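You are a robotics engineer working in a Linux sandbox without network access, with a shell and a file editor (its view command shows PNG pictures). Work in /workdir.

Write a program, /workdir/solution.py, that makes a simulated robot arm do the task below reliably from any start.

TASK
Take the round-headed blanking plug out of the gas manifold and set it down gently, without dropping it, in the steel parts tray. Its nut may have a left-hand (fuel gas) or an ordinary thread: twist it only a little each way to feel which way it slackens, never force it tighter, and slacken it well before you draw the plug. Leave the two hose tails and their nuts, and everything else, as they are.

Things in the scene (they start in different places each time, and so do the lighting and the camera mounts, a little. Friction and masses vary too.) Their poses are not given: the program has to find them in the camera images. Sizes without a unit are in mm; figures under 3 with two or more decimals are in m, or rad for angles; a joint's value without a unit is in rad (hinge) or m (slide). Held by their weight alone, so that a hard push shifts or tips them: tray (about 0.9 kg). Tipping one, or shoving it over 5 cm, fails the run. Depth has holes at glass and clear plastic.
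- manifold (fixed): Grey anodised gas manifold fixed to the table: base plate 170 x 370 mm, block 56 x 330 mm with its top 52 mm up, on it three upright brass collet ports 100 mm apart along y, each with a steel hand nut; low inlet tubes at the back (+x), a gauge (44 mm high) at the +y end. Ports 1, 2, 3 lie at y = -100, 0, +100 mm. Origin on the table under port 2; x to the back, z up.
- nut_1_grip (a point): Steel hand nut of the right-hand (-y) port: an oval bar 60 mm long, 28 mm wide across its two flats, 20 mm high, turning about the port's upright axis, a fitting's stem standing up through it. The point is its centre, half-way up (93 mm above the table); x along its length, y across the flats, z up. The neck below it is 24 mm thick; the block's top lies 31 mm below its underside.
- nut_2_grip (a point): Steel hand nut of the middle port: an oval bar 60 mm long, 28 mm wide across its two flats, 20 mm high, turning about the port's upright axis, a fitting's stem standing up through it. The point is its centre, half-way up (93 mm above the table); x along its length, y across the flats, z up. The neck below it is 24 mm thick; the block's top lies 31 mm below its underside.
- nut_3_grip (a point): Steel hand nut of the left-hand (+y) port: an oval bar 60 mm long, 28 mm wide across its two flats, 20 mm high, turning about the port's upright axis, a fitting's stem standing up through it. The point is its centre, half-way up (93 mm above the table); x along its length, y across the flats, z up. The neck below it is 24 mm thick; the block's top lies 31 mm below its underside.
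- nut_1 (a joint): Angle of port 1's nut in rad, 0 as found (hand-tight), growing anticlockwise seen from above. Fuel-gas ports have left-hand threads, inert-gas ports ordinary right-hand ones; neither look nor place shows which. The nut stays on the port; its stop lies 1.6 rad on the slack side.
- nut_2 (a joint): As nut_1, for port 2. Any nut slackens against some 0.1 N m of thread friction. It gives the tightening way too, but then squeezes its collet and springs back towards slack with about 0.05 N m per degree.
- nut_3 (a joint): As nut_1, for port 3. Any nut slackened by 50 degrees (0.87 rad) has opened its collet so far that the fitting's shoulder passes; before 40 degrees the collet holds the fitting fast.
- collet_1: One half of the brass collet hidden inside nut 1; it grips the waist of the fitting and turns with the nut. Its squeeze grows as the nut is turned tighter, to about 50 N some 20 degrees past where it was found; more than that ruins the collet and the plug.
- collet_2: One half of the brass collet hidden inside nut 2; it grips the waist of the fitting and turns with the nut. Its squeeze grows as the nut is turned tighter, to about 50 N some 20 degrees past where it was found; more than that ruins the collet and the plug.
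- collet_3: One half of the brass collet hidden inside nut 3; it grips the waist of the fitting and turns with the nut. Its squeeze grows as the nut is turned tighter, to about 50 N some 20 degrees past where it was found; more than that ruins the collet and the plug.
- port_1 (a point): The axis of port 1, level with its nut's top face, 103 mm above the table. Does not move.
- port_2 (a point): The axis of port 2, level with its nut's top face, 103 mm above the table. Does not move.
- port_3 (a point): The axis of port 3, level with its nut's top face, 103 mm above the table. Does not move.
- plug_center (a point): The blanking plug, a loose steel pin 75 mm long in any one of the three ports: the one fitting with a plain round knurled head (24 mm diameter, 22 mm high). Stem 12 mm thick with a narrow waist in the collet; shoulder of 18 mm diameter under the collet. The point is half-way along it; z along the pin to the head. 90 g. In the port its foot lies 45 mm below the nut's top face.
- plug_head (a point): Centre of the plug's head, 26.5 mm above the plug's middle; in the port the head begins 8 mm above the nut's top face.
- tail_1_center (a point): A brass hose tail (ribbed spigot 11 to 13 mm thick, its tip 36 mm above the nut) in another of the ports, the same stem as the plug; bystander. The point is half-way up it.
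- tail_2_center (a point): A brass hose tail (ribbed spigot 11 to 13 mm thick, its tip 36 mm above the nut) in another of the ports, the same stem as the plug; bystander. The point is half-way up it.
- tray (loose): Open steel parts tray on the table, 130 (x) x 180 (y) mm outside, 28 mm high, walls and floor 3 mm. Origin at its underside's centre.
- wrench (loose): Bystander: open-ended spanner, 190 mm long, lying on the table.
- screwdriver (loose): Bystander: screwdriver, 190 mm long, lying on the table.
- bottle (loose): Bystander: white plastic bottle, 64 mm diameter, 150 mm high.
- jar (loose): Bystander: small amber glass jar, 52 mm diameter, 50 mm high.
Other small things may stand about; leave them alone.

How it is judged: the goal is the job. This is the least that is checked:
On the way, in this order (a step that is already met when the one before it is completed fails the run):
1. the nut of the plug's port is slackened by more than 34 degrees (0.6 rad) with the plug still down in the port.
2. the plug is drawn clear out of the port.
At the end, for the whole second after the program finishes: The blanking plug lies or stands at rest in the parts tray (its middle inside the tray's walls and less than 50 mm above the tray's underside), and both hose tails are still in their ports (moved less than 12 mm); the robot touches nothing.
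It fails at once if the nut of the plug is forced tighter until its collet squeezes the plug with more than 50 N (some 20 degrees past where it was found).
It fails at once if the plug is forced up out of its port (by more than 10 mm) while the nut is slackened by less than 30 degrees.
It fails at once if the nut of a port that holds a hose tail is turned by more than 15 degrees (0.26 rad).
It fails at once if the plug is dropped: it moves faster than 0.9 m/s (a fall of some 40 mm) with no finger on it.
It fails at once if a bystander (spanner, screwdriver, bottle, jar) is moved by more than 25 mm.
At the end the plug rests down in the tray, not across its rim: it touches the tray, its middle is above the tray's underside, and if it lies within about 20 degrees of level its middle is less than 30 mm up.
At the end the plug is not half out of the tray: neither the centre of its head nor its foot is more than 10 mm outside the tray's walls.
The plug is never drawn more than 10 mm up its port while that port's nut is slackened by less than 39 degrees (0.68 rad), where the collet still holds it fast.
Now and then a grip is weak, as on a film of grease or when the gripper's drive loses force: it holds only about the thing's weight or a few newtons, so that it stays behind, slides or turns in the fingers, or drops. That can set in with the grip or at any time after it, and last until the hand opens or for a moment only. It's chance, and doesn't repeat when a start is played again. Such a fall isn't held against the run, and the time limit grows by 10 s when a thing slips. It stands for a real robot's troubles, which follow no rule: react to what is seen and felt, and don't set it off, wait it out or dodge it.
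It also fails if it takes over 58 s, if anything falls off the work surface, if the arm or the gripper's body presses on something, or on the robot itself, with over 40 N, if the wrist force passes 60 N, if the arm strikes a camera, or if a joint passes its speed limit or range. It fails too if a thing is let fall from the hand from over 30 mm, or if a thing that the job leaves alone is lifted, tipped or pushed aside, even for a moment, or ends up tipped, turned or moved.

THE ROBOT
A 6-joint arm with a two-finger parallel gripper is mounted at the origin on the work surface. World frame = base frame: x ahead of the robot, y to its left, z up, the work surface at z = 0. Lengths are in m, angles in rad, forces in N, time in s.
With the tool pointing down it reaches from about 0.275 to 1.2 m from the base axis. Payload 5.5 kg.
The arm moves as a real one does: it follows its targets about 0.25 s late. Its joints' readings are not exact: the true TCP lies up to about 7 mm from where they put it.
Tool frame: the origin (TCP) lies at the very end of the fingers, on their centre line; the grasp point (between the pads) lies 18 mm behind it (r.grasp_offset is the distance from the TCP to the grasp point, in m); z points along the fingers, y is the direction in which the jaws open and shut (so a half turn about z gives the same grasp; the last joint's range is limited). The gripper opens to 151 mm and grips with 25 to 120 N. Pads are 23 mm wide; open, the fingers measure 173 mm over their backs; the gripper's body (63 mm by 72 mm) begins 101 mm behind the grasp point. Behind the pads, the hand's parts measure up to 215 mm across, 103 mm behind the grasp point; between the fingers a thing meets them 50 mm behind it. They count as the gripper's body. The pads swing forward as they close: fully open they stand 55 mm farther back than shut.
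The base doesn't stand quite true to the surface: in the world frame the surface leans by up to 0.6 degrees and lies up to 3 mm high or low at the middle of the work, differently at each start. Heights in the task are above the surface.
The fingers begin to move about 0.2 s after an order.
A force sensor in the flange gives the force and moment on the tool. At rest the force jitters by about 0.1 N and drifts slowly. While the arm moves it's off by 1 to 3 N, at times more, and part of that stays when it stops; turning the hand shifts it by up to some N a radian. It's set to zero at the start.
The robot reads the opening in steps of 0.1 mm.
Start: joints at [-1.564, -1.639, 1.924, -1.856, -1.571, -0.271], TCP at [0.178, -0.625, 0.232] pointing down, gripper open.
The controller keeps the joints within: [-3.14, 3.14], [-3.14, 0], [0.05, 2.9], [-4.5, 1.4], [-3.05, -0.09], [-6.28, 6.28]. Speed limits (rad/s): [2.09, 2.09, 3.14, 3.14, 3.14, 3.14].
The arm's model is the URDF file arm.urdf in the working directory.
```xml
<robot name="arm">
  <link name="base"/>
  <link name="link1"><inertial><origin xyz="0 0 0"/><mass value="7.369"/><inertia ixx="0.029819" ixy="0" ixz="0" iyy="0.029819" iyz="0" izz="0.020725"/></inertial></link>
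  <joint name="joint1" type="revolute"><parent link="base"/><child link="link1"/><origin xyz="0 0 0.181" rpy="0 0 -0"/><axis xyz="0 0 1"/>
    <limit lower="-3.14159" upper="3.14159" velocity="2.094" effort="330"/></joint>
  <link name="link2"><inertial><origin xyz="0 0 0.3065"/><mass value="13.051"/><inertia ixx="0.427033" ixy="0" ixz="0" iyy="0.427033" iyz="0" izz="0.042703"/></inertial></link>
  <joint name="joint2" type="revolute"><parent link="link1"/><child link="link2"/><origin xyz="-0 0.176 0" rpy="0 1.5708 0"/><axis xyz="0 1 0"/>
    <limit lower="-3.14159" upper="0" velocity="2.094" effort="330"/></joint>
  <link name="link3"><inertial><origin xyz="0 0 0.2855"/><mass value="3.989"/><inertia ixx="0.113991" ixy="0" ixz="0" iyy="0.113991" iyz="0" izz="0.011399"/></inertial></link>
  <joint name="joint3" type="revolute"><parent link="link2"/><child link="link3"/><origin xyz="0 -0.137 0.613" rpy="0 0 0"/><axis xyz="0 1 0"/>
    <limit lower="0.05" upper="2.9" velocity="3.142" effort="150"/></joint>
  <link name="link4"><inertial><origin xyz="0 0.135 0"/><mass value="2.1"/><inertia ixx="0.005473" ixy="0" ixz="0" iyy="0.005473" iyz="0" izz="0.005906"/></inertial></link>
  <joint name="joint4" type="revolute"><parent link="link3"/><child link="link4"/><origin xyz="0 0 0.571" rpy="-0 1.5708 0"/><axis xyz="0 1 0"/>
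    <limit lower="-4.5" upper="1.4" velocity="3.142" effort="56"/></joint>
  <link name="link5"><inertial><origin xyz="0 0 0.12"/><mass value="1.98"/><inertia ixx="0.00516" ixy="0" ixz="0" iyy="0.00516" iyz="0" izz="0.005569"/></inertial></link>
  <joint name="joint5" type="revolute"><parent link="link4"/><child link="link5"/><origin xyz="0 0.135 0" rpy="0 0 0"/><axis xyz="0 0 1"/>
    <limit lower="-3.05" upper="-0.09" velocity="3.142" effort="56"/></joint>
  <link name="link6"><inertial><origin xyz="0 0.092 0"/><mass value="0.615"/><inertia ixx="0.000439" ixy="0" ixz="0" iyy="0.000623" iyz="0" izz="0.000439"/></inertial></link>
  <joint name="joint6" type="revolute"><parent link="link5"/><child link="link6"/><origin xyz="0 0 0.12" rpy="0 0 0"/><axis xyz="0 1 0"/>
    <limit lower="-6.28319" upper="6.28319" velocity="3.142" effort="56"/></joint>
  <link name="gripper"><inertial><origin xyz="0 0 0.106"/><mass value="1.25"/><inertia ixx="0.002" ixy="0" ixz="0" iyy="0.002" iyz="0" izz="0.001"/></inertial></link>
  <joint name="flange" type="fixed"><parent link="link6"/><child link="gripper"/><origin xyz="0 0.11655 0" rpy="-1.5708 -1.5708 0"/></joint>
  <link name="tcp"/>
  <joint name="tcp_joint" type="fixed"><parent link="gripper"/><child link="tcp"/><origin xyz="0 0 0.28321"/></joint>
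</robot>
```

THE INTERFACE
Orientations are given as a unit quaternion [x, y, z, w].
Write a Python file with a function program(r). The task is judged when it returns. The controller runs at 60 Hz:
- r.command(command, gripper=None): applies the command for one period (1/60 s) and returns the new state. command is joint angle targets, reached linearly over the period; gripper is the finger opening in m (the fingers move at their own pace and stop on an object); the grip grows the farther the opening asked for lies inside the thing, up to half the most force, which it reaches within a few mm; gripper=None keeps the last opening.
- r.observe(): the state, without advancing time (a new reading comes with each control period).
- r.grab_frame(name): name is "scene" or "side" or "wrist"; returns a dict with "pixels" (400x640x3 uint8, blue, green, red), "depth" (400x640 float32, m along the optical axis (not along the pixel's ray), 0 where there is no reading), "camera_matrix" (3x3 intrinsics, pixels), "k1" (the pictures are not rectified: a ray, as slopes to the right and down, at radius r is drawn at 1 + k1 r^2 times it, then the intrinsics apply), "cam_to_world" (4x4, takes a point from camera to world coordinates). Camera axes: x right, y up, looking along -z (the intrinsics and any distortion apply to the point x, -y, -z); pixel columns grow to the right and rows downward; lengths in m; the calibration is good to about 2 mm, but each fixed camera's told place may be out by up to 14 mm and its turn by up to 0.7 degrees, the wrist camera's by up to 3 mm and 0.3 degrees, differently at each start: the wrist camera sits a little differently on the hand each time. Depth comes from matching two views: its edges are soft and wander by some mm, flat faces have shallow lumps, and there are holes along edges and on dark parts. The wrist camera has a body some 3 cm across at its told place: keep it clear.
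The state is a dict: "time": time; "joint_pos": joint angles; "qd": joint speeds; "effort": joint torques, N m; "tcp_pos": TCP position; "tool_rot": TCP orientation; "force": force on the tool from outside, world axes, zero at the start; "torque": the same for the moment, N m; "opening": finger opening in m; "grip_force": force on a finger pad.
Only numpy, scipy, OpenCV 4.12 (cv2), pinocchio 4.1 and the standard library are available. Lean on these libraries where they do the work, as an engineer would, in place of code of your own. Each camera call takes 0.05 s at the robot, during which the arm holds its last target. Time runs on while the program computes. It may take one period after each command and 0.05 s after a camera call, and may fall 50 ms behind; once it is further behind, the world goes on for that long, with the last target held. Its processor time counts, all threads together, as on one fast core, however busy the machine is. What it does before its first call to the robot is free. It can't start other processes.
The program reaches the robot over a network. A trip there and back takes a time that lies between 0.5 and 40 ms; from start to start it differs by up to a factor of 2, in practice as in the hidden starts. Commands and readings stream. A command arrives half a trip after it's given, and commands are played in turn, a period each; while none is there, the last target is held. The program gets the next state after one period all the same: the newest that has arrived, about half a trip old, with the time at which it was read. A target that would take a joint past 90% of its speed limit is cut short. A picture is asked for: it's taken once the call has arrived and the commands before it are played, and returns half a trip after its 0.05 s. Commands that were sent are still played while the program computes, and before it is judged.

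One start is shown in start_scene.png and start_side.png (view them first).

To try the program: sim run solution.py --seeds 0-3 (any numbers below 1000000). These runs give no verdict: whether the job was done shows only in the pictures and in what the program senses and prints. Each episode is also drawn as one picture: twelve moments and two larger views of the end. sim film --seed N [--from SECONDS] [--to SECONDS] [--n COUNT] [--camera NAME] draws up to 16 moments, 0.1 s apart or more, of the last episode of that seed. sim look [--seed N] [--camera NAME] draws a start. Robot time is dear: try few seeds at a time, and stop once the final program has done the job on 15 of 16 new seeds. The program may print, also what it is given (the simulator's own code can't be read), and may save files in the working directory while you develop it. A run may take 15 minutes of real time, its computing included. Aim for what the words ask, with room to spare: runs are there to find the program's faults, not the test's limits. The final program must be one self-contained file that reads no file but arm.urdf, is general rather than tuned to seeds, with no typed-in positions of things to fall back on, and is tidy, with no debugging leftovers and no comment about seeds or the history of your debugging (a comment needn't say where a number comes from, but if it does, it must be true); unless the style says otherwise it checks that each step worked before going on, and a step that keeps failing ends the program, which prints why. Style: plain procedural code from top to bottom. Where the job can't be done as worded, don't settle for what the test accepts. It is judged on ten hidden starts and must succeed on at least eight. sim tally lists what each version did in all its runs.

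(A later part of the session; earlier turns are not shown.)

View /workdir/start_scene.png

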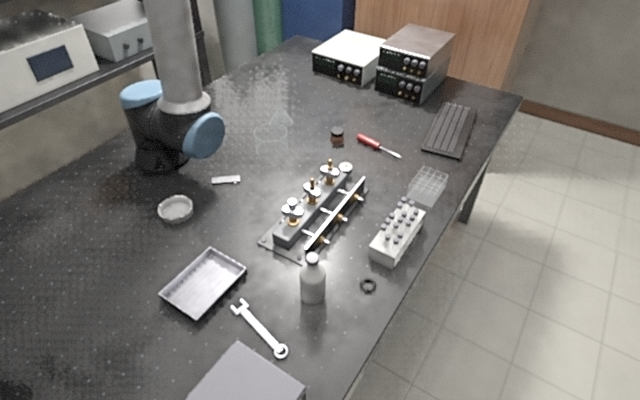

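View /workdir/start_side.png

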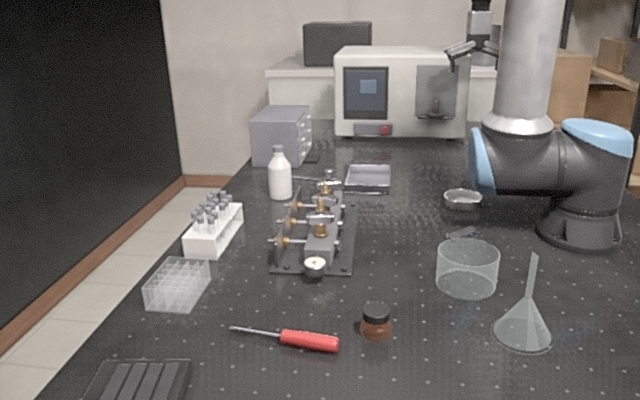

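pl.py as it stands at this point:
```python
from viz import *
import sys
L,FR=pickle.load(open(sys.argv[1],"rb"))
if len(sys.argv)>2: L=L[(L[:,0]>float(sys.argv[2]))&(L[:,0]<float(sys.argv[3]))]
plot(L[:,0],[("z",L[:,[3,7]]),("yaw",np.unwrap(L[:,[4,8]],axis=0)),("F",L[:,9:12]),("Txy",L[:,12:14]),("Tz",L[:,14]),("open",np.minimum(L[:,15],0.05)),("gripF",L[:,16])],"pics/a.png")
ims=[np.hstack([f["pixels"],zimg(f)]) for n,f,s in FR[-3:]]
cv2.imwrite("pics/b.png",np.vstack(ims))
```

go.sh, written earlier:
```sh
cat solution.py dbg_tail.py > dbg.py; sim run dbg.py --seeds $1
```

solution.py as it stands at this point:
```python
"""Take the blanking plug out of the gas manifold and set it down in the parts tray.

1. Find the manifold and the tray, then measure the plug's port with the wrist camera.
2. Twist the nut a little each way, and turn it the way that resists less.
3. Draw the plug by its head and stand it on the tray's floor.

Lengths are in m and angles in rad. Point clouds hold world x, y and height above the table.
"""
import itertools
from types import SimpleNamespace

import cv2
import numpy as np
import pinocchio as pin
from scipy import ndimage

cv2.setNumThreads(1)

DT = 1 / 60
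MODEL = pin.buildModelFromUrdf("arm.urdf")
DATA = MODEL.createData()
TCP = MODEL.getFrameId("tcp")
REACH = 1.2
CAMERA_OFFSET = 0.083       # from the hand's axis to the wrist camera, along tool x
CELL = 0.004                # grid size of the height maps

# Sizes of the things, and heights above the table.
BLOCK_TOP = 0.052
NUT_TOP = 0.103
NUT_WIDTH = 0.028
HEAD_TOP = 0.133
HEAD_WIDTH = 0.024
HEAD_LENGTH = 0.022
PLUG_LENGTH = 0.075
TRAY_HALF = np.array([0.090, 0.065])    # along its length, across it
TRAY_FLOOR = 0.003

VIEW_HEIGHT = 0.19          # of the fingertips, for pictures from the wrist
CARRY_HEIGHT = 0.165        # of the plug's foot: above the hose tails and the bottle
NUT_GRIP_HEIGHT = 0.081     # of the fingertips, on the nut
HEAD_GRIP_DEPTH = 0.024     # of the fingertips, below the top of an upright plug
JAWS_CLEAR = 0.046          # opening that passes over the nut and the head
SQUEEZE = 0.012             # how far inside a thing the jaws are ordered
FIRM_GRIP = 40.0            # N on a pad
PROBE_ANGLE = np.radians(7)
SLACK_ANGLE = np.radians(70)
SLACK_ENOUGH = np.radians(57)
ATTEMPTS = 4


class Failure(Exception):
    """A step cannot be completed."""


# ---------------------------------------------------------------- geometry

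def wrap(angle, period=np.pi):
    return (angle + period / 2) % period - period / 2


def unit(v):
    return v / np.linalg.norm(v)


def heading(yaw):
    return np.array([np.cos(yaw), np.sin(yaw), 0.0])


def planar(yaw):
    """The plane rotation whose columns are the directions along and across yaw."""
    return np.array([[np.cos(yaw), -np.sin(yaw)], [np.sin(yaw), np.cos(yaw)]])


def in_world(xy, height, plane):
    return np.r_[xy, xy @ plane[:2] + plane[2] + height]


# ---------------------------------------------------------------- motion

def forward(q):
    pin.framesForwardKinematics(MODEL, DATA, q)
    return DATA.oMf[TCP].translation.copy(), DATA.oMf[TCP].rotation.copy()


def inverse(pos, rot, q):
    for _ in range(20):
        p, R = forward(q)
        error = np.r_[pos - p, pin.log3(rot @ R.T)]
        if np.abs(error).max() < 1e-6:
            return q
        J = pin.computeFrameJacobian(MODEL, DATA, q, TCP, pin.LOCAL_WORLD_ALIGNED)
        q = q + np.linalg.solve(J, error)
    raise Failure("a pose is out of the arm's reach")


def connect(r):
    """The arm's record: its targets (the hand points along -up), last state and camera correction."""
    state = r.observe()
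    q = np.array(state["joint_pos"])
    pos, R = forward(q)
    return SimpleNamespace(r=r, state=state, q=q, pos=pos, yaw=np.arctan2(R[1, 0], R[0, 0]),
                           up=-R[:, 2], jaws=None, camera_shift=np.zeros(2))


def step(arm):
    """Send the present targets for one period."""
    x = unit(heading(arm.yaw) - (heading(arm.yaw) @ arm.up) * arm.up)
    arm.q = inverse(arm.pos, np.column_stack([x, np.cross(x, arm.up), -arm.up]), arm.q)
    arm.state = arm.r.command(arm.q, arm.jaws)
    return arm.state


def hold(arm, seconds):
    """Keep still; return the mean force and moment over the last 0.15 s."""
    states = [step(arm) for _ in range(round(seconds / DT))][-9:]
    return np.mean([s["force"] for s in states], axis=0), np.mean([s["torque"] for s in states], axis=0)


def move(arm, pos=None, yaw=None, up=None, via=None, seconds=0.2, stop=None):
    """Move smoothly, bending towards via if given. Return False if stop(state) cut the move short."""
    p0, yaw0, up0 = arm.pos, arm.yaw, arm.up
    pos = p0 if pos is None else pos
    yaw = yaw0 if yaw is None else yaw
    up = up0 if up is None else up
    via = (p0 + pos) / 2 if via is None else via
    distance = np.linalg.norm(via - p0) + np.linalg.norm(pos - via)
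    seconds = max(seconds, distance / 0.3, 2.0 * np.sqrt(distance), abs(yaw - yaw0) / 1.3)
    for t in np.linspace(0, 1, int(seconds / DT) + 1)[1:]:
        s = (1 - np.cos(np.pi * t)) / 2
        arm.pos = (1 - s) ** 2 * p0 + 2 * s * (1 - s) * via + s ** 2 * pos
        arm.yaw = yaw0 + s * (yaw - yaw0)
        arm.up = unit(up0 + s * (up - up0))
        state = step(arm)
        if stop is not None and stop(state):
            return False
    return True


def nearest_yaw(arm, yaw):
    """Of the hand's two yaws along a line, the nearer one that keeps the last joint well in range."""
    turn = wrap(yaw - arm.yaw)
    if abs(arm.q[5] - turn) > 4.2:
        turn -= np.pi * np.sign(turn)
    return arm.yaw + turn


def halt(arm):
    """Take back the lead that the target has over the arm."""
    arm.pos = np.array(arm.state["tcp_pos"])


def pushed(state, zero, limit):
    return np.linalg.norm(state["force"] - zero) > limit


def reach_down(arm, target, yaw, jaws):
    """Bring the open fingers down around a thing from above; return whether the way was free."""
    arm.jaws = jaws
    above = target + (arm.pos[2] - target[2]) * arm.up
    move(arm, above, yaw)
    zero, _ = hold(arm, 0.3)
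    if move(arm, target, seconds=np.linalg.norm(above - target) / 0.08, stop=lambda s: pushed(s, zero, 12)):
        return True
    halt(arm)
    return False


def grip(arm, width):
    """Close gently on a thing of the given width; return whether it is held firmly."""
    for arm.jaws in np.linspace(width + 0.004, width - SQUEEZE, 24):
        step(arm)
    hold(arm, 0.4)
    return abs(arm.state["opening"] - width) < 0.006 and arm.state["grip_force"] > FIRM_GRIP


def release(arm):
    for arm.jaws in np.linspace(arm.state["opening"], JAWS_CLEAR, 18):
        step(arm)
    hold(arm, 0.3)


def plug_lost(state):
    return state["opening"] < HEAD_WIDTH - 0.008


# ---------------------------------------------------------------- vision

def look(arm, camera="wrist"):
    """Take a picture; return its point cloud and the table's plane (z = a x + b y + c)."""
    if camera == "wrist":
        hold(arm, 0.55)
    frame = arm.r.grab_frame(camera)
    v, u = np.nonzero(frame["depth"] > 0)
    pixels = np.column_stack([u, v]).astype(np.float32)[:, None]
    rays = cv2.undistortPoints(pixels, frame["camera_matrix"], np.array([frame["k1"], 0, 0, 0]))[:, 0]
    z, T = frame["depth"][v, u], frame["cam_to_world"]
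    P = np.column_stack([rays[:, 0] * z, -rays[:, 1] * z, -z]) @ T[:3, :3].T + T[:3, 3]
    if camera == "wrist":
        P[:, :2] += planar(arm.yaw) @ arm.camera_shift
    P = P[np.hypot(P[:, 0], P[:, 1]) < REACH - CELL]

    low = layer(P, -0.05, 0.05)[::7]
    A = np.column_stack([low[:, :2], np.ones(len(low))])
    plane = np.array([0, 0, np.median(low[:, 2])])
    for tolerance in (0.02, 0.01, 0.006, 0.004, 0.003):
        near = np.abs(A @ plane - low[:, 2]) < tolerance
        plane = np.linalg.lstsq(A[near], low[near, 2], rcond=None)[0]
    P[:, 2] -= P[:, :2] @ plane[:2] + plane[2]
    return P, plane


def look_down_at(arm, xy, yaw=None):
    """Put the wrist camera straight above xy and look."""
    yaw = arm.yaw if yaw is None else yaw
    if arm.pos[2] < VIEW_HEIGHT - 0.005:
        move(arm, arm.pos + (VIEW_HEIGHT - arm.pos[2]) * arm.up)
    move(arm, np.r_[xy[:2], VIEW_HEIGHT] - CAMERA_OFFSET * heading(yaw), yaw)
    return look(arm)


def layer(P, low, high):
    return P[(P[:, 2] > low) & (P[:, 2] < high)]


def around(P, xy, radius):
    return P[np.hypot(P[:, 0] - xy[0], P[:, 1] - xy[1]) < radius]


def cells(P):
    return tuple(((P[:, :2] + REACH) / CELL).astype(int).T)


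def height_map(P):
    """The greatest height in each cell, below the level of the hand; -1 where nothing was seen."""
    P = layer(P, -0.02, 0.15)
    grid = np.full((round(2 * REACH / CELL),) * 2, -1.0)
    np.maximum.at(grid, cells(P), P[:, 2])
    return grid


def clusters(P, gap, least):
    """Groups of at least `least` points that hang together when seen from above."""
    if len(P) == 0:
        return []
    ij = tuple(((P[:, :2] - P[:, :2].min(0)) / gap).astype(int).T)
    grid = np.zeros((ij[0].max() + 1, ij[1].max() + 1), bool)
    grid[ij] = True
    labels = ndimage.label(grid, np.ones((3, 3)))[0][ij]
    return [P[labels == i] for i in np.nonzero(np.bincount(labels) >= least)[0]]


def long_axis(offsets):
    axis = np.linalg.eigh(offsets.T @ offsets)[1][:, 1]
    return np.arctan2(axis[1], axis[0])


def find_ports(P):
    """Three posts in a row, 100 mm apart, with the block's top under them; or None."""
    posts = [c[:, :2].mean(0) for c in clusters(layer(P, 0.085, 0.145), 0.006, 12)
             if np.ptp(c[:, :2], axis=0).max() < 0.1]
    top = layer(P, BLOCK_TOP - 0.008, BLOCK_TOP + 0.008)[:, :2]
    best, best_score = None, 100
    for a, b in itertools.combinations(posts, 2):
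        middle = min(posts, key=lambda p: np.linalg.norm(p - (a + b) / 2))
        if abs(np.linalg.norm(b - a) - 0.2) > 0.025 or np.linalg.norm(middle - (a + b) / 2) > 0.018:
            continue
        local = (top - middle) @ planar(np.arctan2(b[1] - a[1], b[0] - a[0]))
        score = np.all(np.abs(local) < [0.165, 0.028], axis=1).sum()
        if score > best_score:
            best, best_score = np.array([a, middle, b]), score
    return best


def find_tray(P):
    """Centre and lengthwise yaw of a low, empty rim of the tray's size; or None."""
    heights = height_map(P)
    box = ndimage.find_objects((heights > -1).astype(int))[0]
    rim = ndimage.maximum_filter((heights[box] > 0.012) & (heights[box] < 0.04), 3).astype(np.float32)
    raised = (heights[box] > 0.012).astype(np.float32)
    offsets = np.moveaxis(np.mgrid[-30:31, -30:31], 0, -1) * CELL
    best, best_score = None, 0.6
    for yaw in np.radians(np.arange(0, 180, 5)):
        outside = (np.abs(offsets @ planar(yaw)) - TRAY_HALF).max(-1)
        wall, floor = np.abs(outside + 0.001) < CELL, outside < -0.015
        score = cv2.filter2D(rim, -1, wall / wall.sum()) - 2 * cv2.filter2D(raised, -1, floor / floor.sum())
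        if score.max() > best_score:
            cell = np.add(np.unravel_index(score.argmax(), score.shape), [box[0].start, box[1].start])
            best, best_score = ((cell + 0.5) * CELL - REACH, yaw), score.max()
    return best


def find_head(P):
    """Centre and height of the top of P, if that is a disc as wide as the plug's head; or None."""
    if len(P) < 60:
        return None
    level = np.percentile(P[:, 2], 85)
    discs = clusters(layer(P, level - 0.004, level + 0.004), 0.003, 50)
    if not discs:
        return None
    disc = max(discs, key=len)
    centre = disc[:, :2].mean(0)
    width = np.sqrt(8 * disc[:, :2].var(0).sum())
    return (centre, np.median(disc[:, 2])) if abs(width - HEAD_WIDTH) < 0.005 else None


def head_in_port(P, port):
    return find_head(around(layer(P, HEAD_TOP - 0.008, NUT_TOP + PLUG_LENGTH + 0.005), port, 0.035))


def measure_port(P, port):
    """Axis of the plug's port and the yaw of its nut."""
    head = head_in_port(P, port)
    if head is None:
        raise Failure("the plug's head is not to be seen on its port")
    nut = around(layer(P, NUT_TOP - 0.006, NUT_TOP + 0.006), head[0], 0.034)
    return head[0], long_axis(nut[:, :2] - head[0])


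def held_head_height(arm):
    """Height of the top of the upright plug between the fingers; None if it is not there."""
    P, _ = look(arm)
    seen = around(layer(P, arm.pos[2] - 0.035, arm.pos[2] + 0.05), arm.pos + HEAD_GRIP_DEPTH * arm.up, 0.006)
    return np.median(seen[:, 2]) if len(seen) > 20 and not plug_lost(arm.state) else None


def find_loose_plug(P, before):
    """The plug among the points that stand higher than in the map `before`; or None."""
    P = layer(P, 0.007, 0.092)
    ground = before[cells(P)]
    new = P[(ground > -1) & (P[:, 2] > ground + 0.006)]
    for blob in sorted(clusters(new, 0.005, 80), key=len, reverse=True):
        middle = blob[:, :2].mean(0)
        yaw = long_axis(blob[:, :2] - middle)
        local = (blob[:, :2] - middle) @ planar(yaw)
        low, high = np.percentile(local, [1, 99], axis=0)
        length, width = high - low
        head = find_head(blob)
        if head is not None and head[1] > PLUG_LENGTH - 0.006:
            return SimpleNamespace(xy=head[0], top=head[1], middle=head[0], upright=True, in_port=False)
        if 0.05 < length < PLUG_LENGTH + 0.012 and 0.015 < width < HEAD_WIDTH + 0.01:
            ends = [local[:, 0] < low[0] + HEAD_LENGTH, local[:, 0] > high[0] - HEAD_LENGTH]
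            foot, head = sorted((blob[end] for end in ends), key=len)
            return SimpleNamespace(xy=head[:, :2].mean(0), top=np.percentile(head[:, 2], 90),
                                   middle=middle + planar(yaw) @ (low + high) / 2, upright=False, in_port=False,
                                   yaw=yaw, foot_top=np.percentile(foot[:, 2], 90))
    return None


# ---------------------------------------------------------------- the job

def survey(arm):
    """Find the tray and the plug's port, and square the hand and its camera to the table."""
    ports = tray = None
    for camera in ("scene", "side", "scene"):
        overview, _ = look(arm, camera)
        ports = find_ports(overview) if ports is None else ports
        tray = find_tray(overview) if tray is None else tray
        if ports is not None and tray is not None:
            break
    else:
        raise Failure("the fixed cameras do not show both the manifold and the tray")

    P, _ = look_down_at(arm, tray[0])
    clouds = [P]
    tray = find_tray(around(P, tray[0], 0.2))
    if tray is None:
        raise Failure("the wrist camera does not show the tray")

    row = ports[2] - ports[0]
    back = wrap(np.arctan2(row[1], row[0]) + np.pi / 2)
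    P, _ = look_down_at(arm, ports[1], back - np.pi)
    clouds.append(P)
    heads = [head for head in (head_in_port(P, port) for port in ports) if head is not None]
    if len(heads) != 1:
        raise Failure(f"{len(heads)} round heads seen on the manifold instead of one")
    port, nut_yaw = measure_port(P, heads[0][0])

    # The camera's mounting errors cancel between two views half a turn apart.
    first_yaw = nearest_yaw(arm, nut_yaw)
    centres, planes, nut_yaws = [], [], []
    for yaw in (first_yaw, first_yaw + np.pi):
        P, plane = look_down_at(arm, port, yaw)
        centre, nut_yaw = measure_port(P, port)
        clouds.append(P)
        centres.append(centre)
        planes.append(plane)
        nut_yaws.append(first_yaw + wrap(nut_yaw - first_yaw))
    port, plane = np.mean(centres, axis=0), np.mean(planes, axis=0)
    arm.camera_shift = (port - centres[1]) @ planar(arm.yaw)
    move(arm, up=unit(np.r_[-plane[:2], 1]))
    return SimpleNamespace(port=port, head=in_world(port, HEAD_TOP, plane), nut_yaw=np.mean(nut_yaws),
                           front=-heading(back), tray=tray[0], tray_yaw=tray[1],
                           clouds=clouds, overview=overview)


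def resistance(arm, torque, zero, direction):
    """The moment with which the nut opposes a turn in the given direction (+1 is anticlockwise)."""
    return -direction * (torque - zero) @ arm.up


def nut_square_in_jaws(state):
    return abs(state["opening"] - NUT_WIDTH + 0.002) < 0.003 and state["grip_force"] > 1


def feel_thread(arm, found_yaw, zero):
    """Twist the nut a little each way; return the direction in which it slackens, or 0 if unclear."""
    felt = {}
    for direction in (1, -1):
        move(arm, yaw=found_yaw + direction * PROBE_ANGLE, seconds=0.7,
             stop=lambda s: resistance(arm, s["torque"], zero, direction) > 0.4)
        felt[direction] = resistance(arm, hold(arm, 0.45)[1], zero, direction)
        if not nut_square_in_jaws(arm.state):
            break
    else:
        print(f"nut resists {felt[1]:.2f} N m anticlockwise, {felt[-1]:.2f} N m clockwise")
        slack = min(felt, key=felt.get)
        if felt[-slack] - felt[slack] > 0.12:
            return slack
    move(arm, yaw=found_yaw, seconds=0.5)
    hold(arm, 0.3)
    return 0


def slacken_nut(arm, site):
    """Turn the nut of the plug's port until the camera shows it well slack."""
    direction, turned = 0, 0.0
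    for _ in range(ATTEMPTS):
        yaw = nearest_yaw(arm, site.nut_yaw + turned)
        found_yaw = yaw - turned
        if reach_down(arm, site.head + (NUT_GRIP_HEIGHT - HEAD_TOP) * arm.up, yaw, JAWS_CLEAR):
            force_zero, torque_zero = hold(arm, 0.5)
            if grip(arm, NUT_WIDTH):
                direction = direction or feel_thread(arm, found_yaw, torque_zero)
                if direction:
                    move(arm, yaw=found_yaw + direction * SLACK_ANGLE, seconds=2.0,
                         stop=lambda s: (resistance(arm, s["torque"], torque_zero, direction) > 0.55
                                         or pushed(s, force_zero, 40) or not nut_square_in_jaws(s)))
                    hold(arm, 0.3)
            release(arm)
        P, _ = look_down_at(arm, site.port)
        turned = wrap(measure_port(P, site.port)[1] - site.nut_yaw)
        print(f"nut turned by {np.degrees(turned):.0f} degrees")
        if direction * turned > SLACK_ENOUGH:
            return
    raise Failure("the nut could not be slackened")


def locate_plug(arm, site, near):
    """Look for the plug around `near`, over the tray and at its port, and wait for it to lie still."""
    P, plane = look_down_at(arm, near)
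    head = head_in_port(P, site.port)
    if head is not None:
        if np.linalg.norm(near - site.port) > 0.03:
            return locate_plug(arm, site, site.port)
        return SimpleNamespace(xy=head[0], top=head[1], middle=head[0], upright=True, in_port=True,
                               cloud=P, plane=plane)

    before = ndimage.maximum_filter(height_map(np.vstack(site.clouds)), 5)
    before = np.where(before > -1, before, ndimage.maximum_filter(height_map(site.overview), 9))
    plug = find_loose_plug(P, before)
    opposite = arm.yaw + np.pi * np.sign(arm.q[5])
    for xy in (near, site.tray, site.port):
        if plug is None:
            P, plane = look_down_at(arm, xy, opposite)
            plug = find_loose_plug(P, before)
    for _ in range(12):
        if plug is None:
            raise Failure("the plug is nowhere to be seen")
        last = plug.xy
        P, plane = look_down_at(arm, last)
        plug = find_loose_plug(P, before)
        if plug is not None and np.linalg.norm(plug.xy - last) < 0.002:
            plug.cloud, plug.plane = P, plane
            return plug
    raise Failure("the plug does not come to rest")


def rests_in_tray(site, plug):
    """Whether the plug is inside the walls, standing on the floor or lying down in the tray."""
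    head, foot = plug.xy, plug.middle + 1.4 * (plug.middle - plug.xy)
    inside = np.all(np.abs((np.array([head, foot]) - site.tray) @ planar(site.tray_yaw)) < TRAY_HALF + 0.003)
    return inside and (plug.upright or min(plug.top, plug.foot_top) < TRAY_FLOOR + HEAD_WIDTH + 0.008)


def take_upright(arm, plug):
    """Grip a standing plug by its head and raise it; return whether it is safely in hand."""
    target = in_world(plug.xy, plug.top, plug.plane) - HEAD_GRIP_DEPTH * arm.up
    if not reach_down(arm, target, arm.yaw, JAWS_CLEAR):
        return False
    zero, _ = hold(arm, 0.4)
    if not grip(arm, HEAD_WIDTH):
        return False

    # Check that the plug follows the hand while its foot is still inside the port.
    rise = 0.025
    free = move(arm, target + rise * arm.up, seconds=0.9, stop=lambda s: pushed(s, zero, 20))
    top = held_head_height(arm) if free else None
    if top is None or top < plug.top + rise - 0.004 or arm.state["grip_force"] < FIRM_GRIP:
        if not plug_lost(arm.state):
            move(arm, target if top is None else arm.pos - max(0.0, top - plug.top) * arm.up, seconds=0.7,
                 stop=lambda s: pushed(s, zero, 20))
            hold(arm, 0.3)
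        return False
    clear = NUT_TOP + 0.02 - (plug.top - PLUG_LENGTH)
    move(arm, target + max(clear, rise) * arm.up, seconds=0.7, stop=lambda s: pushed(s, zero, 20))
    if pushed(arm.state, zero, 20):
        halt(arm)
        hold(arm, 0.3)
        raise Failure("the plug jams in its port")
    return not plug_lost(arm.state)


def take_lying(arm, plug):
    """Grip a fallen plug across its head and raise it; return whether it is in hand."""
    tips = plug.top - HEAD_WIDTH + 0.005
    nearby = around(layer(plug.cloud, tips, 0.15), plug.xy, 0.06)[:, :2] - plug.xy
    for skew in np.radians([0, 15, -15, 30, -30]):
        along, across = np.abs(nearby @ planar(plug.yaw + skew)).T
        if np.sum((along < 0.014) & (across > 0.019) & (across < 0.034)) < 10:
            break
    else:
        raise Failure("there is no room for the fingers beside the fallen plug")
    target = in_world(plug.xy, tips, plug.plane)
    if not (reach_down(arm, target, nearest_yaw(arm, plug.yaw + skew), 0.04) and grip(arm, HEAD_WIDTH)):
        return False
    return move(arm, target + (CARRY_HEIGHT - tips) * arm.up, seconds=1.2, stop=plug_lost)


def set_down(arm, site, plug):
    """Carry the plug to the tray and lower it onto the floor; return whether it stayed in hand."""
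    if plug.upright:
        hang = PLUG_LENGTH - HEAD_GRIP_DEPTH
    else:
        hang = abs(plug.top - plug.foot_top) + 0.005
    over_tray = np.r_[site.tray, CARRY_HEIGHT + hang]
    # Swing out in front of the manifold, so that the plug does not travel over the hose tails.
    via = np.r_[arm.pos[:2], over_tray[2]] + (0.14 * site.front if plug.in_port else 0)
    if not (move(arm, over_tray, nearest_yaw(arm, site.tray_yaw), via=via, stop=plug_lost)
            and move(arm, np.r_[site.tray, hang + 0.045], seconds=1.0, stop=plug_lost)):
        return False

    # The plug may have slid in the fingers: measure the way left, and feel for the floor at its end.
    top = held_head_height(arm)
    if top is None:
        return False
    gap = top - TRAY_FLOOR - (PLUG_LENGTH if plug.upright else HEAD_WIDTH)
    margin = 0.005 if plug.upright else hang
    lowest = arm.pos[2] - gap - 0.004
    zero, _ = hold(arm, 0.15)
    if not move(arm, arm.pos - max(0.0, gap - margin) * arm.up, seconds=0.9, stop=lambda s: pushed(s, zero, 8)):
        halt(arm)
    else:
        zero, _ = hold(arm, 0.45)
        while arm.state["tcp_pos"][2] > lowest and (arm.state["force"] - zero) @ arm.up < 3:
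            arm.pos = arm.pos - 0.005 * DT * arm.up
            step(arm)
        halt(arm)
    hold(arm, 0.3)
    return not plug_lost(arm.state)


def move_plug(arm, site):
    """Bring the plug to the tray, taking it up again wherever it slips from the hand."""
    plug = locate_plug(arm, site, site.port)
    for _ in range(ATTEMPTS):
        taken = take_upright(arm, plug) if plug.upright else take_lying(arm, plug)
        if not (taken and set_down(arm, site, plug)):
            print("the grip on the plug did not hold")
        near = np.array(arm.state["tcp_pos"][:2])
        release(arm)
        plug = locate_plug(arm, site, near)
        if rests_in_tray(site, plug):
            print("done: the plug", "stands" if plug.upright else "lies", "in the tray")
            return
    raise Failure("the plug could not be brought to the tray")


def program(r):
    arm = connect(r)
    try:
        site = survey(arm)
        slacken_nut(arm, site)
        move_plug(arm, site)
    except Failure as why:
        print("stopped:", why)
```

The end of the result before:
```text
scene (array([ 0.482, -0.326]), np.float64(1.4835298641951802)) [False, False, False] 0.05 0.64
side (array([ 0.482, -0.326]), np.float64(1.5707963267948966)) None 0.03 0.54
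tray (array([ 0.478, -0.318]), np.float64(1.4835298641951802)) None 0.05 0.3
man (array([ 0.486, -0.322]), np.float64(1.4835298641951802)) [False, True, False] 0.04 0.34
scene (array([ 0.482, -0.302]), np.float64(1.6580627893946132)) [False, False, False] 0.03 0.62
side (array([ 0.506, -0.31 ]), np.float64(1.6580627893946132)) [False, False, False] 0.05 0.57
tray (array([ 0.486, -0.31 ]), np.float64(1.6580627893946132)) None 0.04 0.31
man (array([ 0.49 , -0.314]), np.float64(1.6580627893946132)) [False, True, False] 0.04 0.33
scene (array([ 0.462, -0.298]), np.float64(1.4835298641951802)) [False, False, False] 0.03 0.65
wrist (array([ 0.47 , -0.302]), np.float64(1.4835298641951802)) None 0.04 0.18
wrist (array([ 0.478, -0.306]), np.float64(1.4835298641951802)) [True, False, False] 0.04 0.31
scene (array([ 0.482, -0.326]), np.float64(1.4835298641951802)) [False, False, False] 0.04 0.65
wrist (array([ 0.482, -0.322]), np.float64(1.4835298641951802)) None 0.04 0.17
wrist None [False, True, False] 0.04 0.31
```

```bash
cd /workdir; sh go.sh 2-5
```

```text
seed 2: ran (37.8 s, 0.83 s of it while the program computed)
  peaks (forces smoothed over 0.04 s; joint_speed as a share of its limit): {'wrist_N': 16.9, 'joint_speed': 0.82}
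  printed:
    LOG d/run_15d83b9c.pkl
    nut resists 0.06 N m anticlockwise, 0.45 N m clockwise
    nut turned by 70 degrees
    done: the plug stands in the tray
seed 3: stopped at 36.30 s: the arm or the gripper's body pressed on something with over 40 N (gripper body on analyser_c0) (36.3 s, 0.82 s of it while the program computed)
  peaks (forces smoothed over 0.04 s; joint_speed as a share of its limit): {'wrist_N': 42.67, 'joint_speed': 0.87}
  printed:
    LOG d/run_f00f813b.pkl
    nut resists 0.06 N m anticlockwise, 0.42 N m clockwise
    nut turned by 70 degrees
seed 4: ran (37.53 s, 0.78 s of it while the program computed)
  peaks (forces smoothed over 0.04 s; joint_speed as a share of its limit): {'wrist_N': 15.55, 'joint_speed': 0.83}
  printed:
    LOG d/run_b084153d.pkl
    nut resists 0.39 N m anticlockwise, 0.11 N m clockwise
    nut turned by -70 degrees
    done: the plug stands in the tray
seed 5: ran (44.01 s, 0.79 s of it while the program computed)
  peaks (forces smoothed over 0.04 s; joint_speed as a share of its limit): {'wrist_N': 15.01, 'joint_speed': 0.85}
  printed:
    LOG d/run_bb977243.pkl
    nut resists 0.33 N m anticlockwise, 0.11 N m clockwise
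    nut turned by -70 degrees
    the grip on the plug did not hold
    done: the plug stands in the tray
seed 2 drawn, picture: /workdir/pics/film_10_2.png
seed 3 drawn, picture: /workdir/pics/film_10_3.png
seed 4 drawn, picture: /workdir/pics/film_10_4.png
seed 5 drawn, picture: /workdir/pics/film_10_5.png
4 run
```

View /workdir/pics/film_10_3.png

```bash
cd /workdir; ls d; python pl.py d/run_bb977243.pkl 10 44; cp pics/a.png pics/c.png
```

View /workdir/pics/c.png

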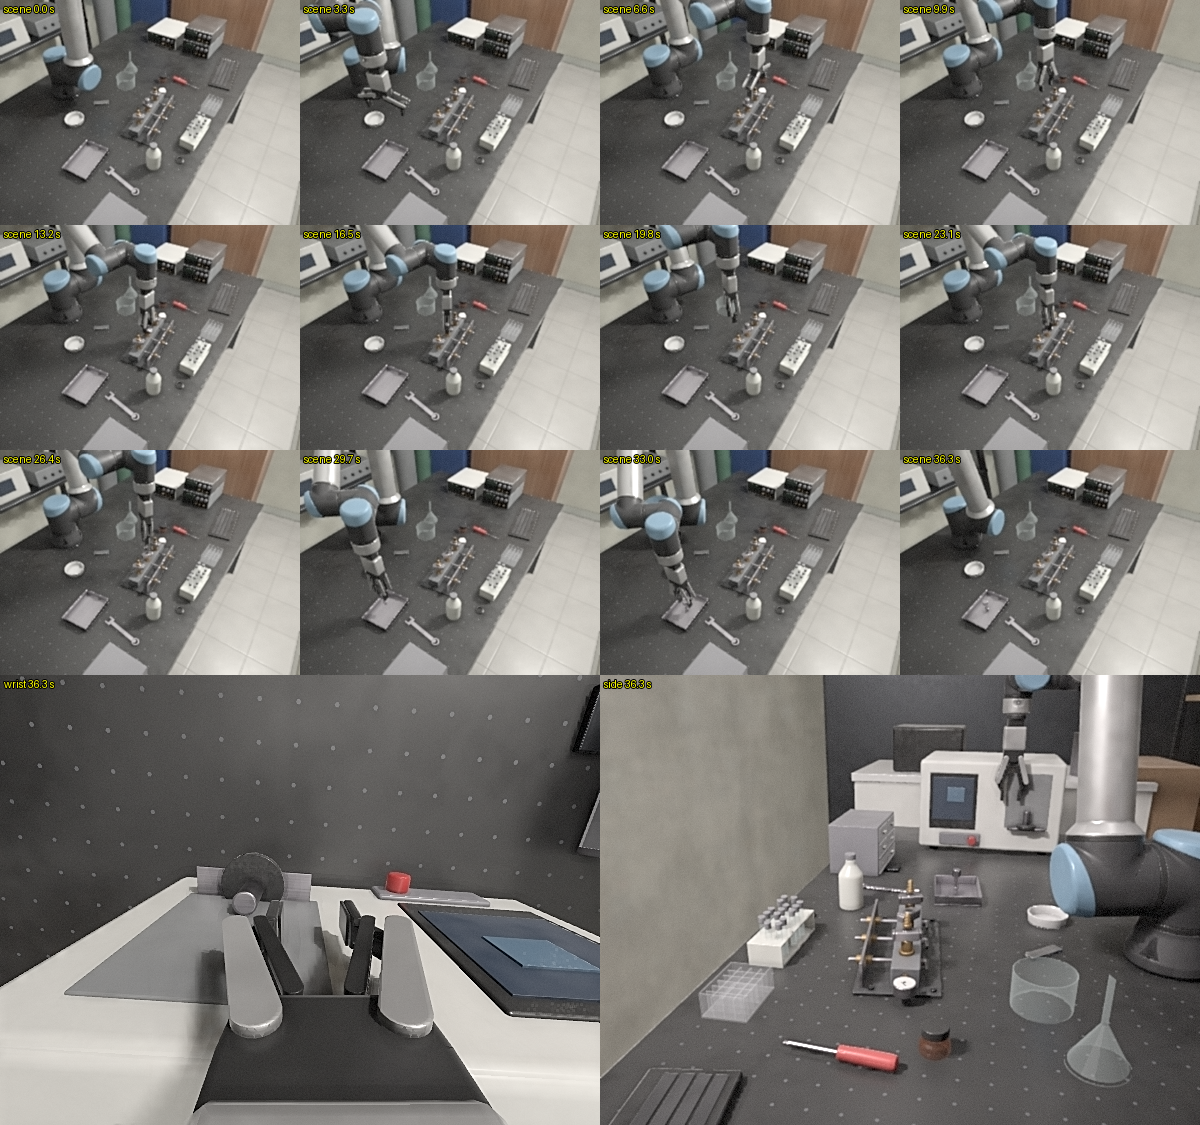

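```text
run_15d83b9c.pkl
run_4f1ad33d.pkl
run_9f57f49d.pkl
run_b084153d.pkl
run_bb977243.pkl
run_f00f813b.pkl
start.pkl
t1_212391.pkl
t1_212394.pkl
```

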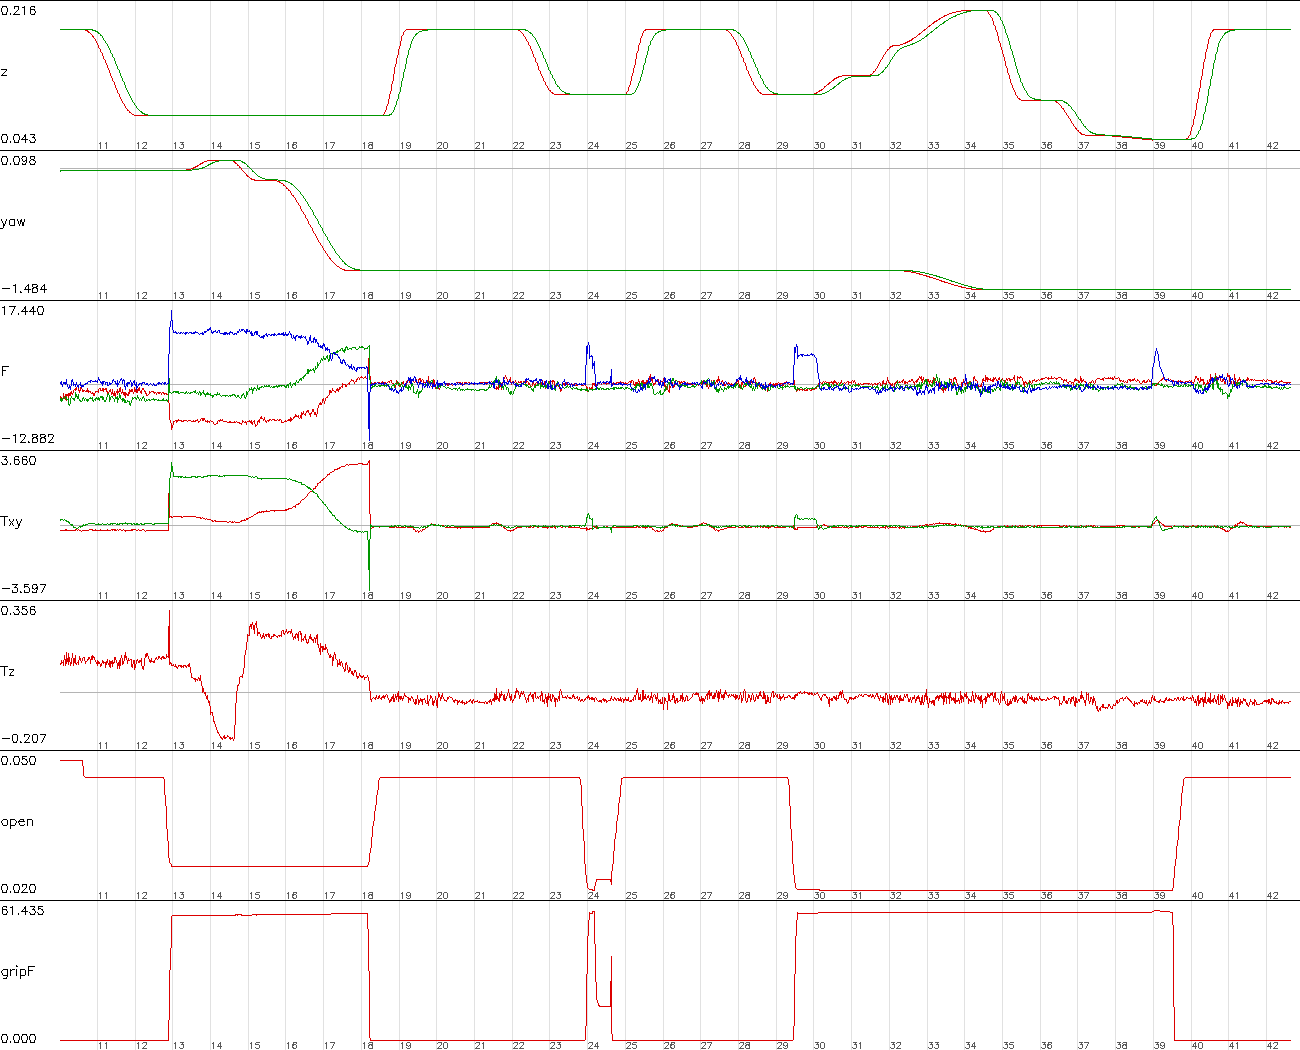

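```bash
cd /workdir; cat > off.py <<'E'
from solution import *
import pickle,sys,viz
np.set_printoptions(precision=4,suppress=True,linewidth=160)
class R:
    def __init__(s,f): s.f=f
    def grab_frame(s,n): return s.f
def load(g):
    L,F=pickle.load(open(g,"rb")); return L,F,[look(SimpleNamespace(r=R(f)),"x")[0] for n,f,s in F]
E
python - <<'E'
from off import *
L,F,C=load("d/run_f00f813b.pkl")
print([(n,round(s["time"],1)) for n,f,s in F])
before = ndimage.maximum_filter(height_map(np.vstack(C[1:5])), 5)
before = np.where(before > -1, before, ndimage.maximum_filter(height_map(C[0]), 9))
P=layer(C[-1],.007,.092); g=before[cells(P)]; new=P[(g>-1)&(P[:,2]>g+.006)]
for b in clusters(new,.005,40): print(len(b),b.mean(0),np.ptp(b,axis=0))
print(find_loose_plug(C[-1],before))
for g in ("15d83b9c","b084153d","bb977243"):
    L,F,C=load(f"d/run_{g}.pkl"); print([(round(s["time"],1)) for n,f,s in F])
E
```

```text
[('scene', 0.0), ('wrist', 2.9), ('wrist', 4.9), ('wrist', 5.8), ('wrist', 8.8), ('wrist', 19.7), ('wrist', 20.5), ('wrist', 25.2), ('wrist', 29.3), ('wrist', 34.8)]
1068 [ 0.3151 -0.7639  0.0552] [0.0849 0.0351 0.0766]
365 [ 0.4876 -0.3178  0.0709] [0.0294 0.0284 0.0691]
159 [ 0.7382 -0.4928  0.0822] [0.0093 0.0305 0.0078]
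201 [ 0.7477 -0.5555  0.0569] [0.0038 0.0388 0.0735]
namespace(xy=array([ 0.2871, -0.7644]), top=np.float64(0.07135410268761438), middle=array([ 0.315 , -0.7604]), upright=False, in_port=False, yaw=np.float64(-3.1171627272625364), foot_top=np.float64(0.08179805408883925))
[0.0, 2.9, 5.2, 6.2, 9.3, 20.1, 20.9, 25.6, 29.9, 35.5, 36.4]
[0.0, 2.9, 5.3, 6.4, 9.4, 20.3, 21.1, 25.8, 29.7, 35.3, 36.1]
[0.0, 2.9, 5.1, 6.4, 9.5, 20.3, 21.2, 26.7, 31.3, 36.1, 41.7, 42.6]
```

```bash
cd /workdir; python - <<'E'
s=open("solution.py").read()
s=s.replace('''def find_loose_plug(P, before):
    """The plug among the points that stand higher than in the map `before`; or None."""
    P = layer(P, 0.007, 0.092)
    ground = before[cells(P)]
    new = P[(ground > -1) & (P[:, 2] > ground + 0.006)]
    for blob in sorted(clusters(new, 0.005, 80), key=len, reverse=True):
        middle = blob[:, :2].mean(0)
''','''def find_loose_plug(P, near, before):
    """The plug-shaped thing nearest to `near` that is missing from the height map `before`; or None."""
    P = around(layer(P, 0.007, 0.15), near, 0.25)
    ground = before[cells(P)]
    new = P[(ground > -1) & (P[:, 2] > ground + 0.006)]
    for blob in sorted(clusters(new, 0.005, 120), key=lambda b: np.linalg.norm(b[:, :2].mean(0) - near)):
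        if np.percentile(blob[:, 2], 95) > PLUG_LENGTH + 0.018:
            continue
        middle = blob[:, :2].mean(0)
''')
s=s.replace('''    plug = find_loose_plug(P, before)
    opposite''','''    plug = find_loose_plug(P, near, before)
    opposite''')
s=s.replace('''            plug = find_loose_plug(P, before)
    for _''','''            plug = find_loose_plug(P, xy, before)
    for _''')
s=s.replace("        plug = find_loose_plug(P, before)\n","        plug = find_loose_plug(P, last, before)\n")
open("solution.py","w").write(s)
E
cat > drop_tail.py <<'E'

_cmd=_R.command; _D=dict(n=0,start=None,when=np.random.default_rng().uniform(0.05,0.3))
def _drop(s,q,g=None):
    st=s.last
    if _D["start"] is None and st["grip_force"]>5 and st["opening"]<0.024 and st["tcp_pos"][2]>0.15: _D["start"]=np.array(st["tcp_pos"])
    if _D["start"] is not None and _D["n"]<12 and (_D["n"] or np.linalg.norm((st["tcp_pos"]-_D["start"])[:2])>_D["when"]):
        if not _D["n"]: print("INJECT",st["time"],st["tcp_pos"])
        _D["n"]+=1; g=0.03
    return _cmd(s,q,g)
_R.command=_drop
E
cat solution.py dbg_tail.py drop_tail.py > drop.py; sim run drop.py --seeds 3,6
```

```text
seed 3: ran (31.67 s, 0.81 s of it while the program computed)
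  peaks (forces smoothed over 0.04 s; joint_speed as a share of its limit): {'wrist_N': 19.03, 'joint_speed': 0.87}
  printed:
    LOG d/run_cff0c6e6.pkl
    nut resists 0.06 N m anticlockwise, 0.43 N m clockwise
    nut turned by 70 degrees
    INJECT 27.0333 [ 0.48428841 -0.01068902  0.19936186]
    the grip on the plug did not hold
    done: the plug lies in the tray
seed 6: ran (53.63 s, 0.83 s of it while the program computed)
  peaks (forces smoothed over 0.04 s; joint_speed as a share of its limit): {'wrist_N': 17.47, 'joint_speed': 0.82}
  printed:
    LOG d/run_b55c3257.pkl
    nut resists 0.40 N m anticlockwise, 0.16 N m clockwise
    nut turned by -71 degrees
    the grip on the plug did not hold
    INJECT 33.1833 [0.48748927 0.05251674 0.20625901]
    the grip on the plug did not hold
    done: the plug lies in the tray
seed 3 drawn, picture: /workdir/pics/film_12_3.png
seed 6 drawn, picture: /workdir/pics/film_12_6.png
2 run
```

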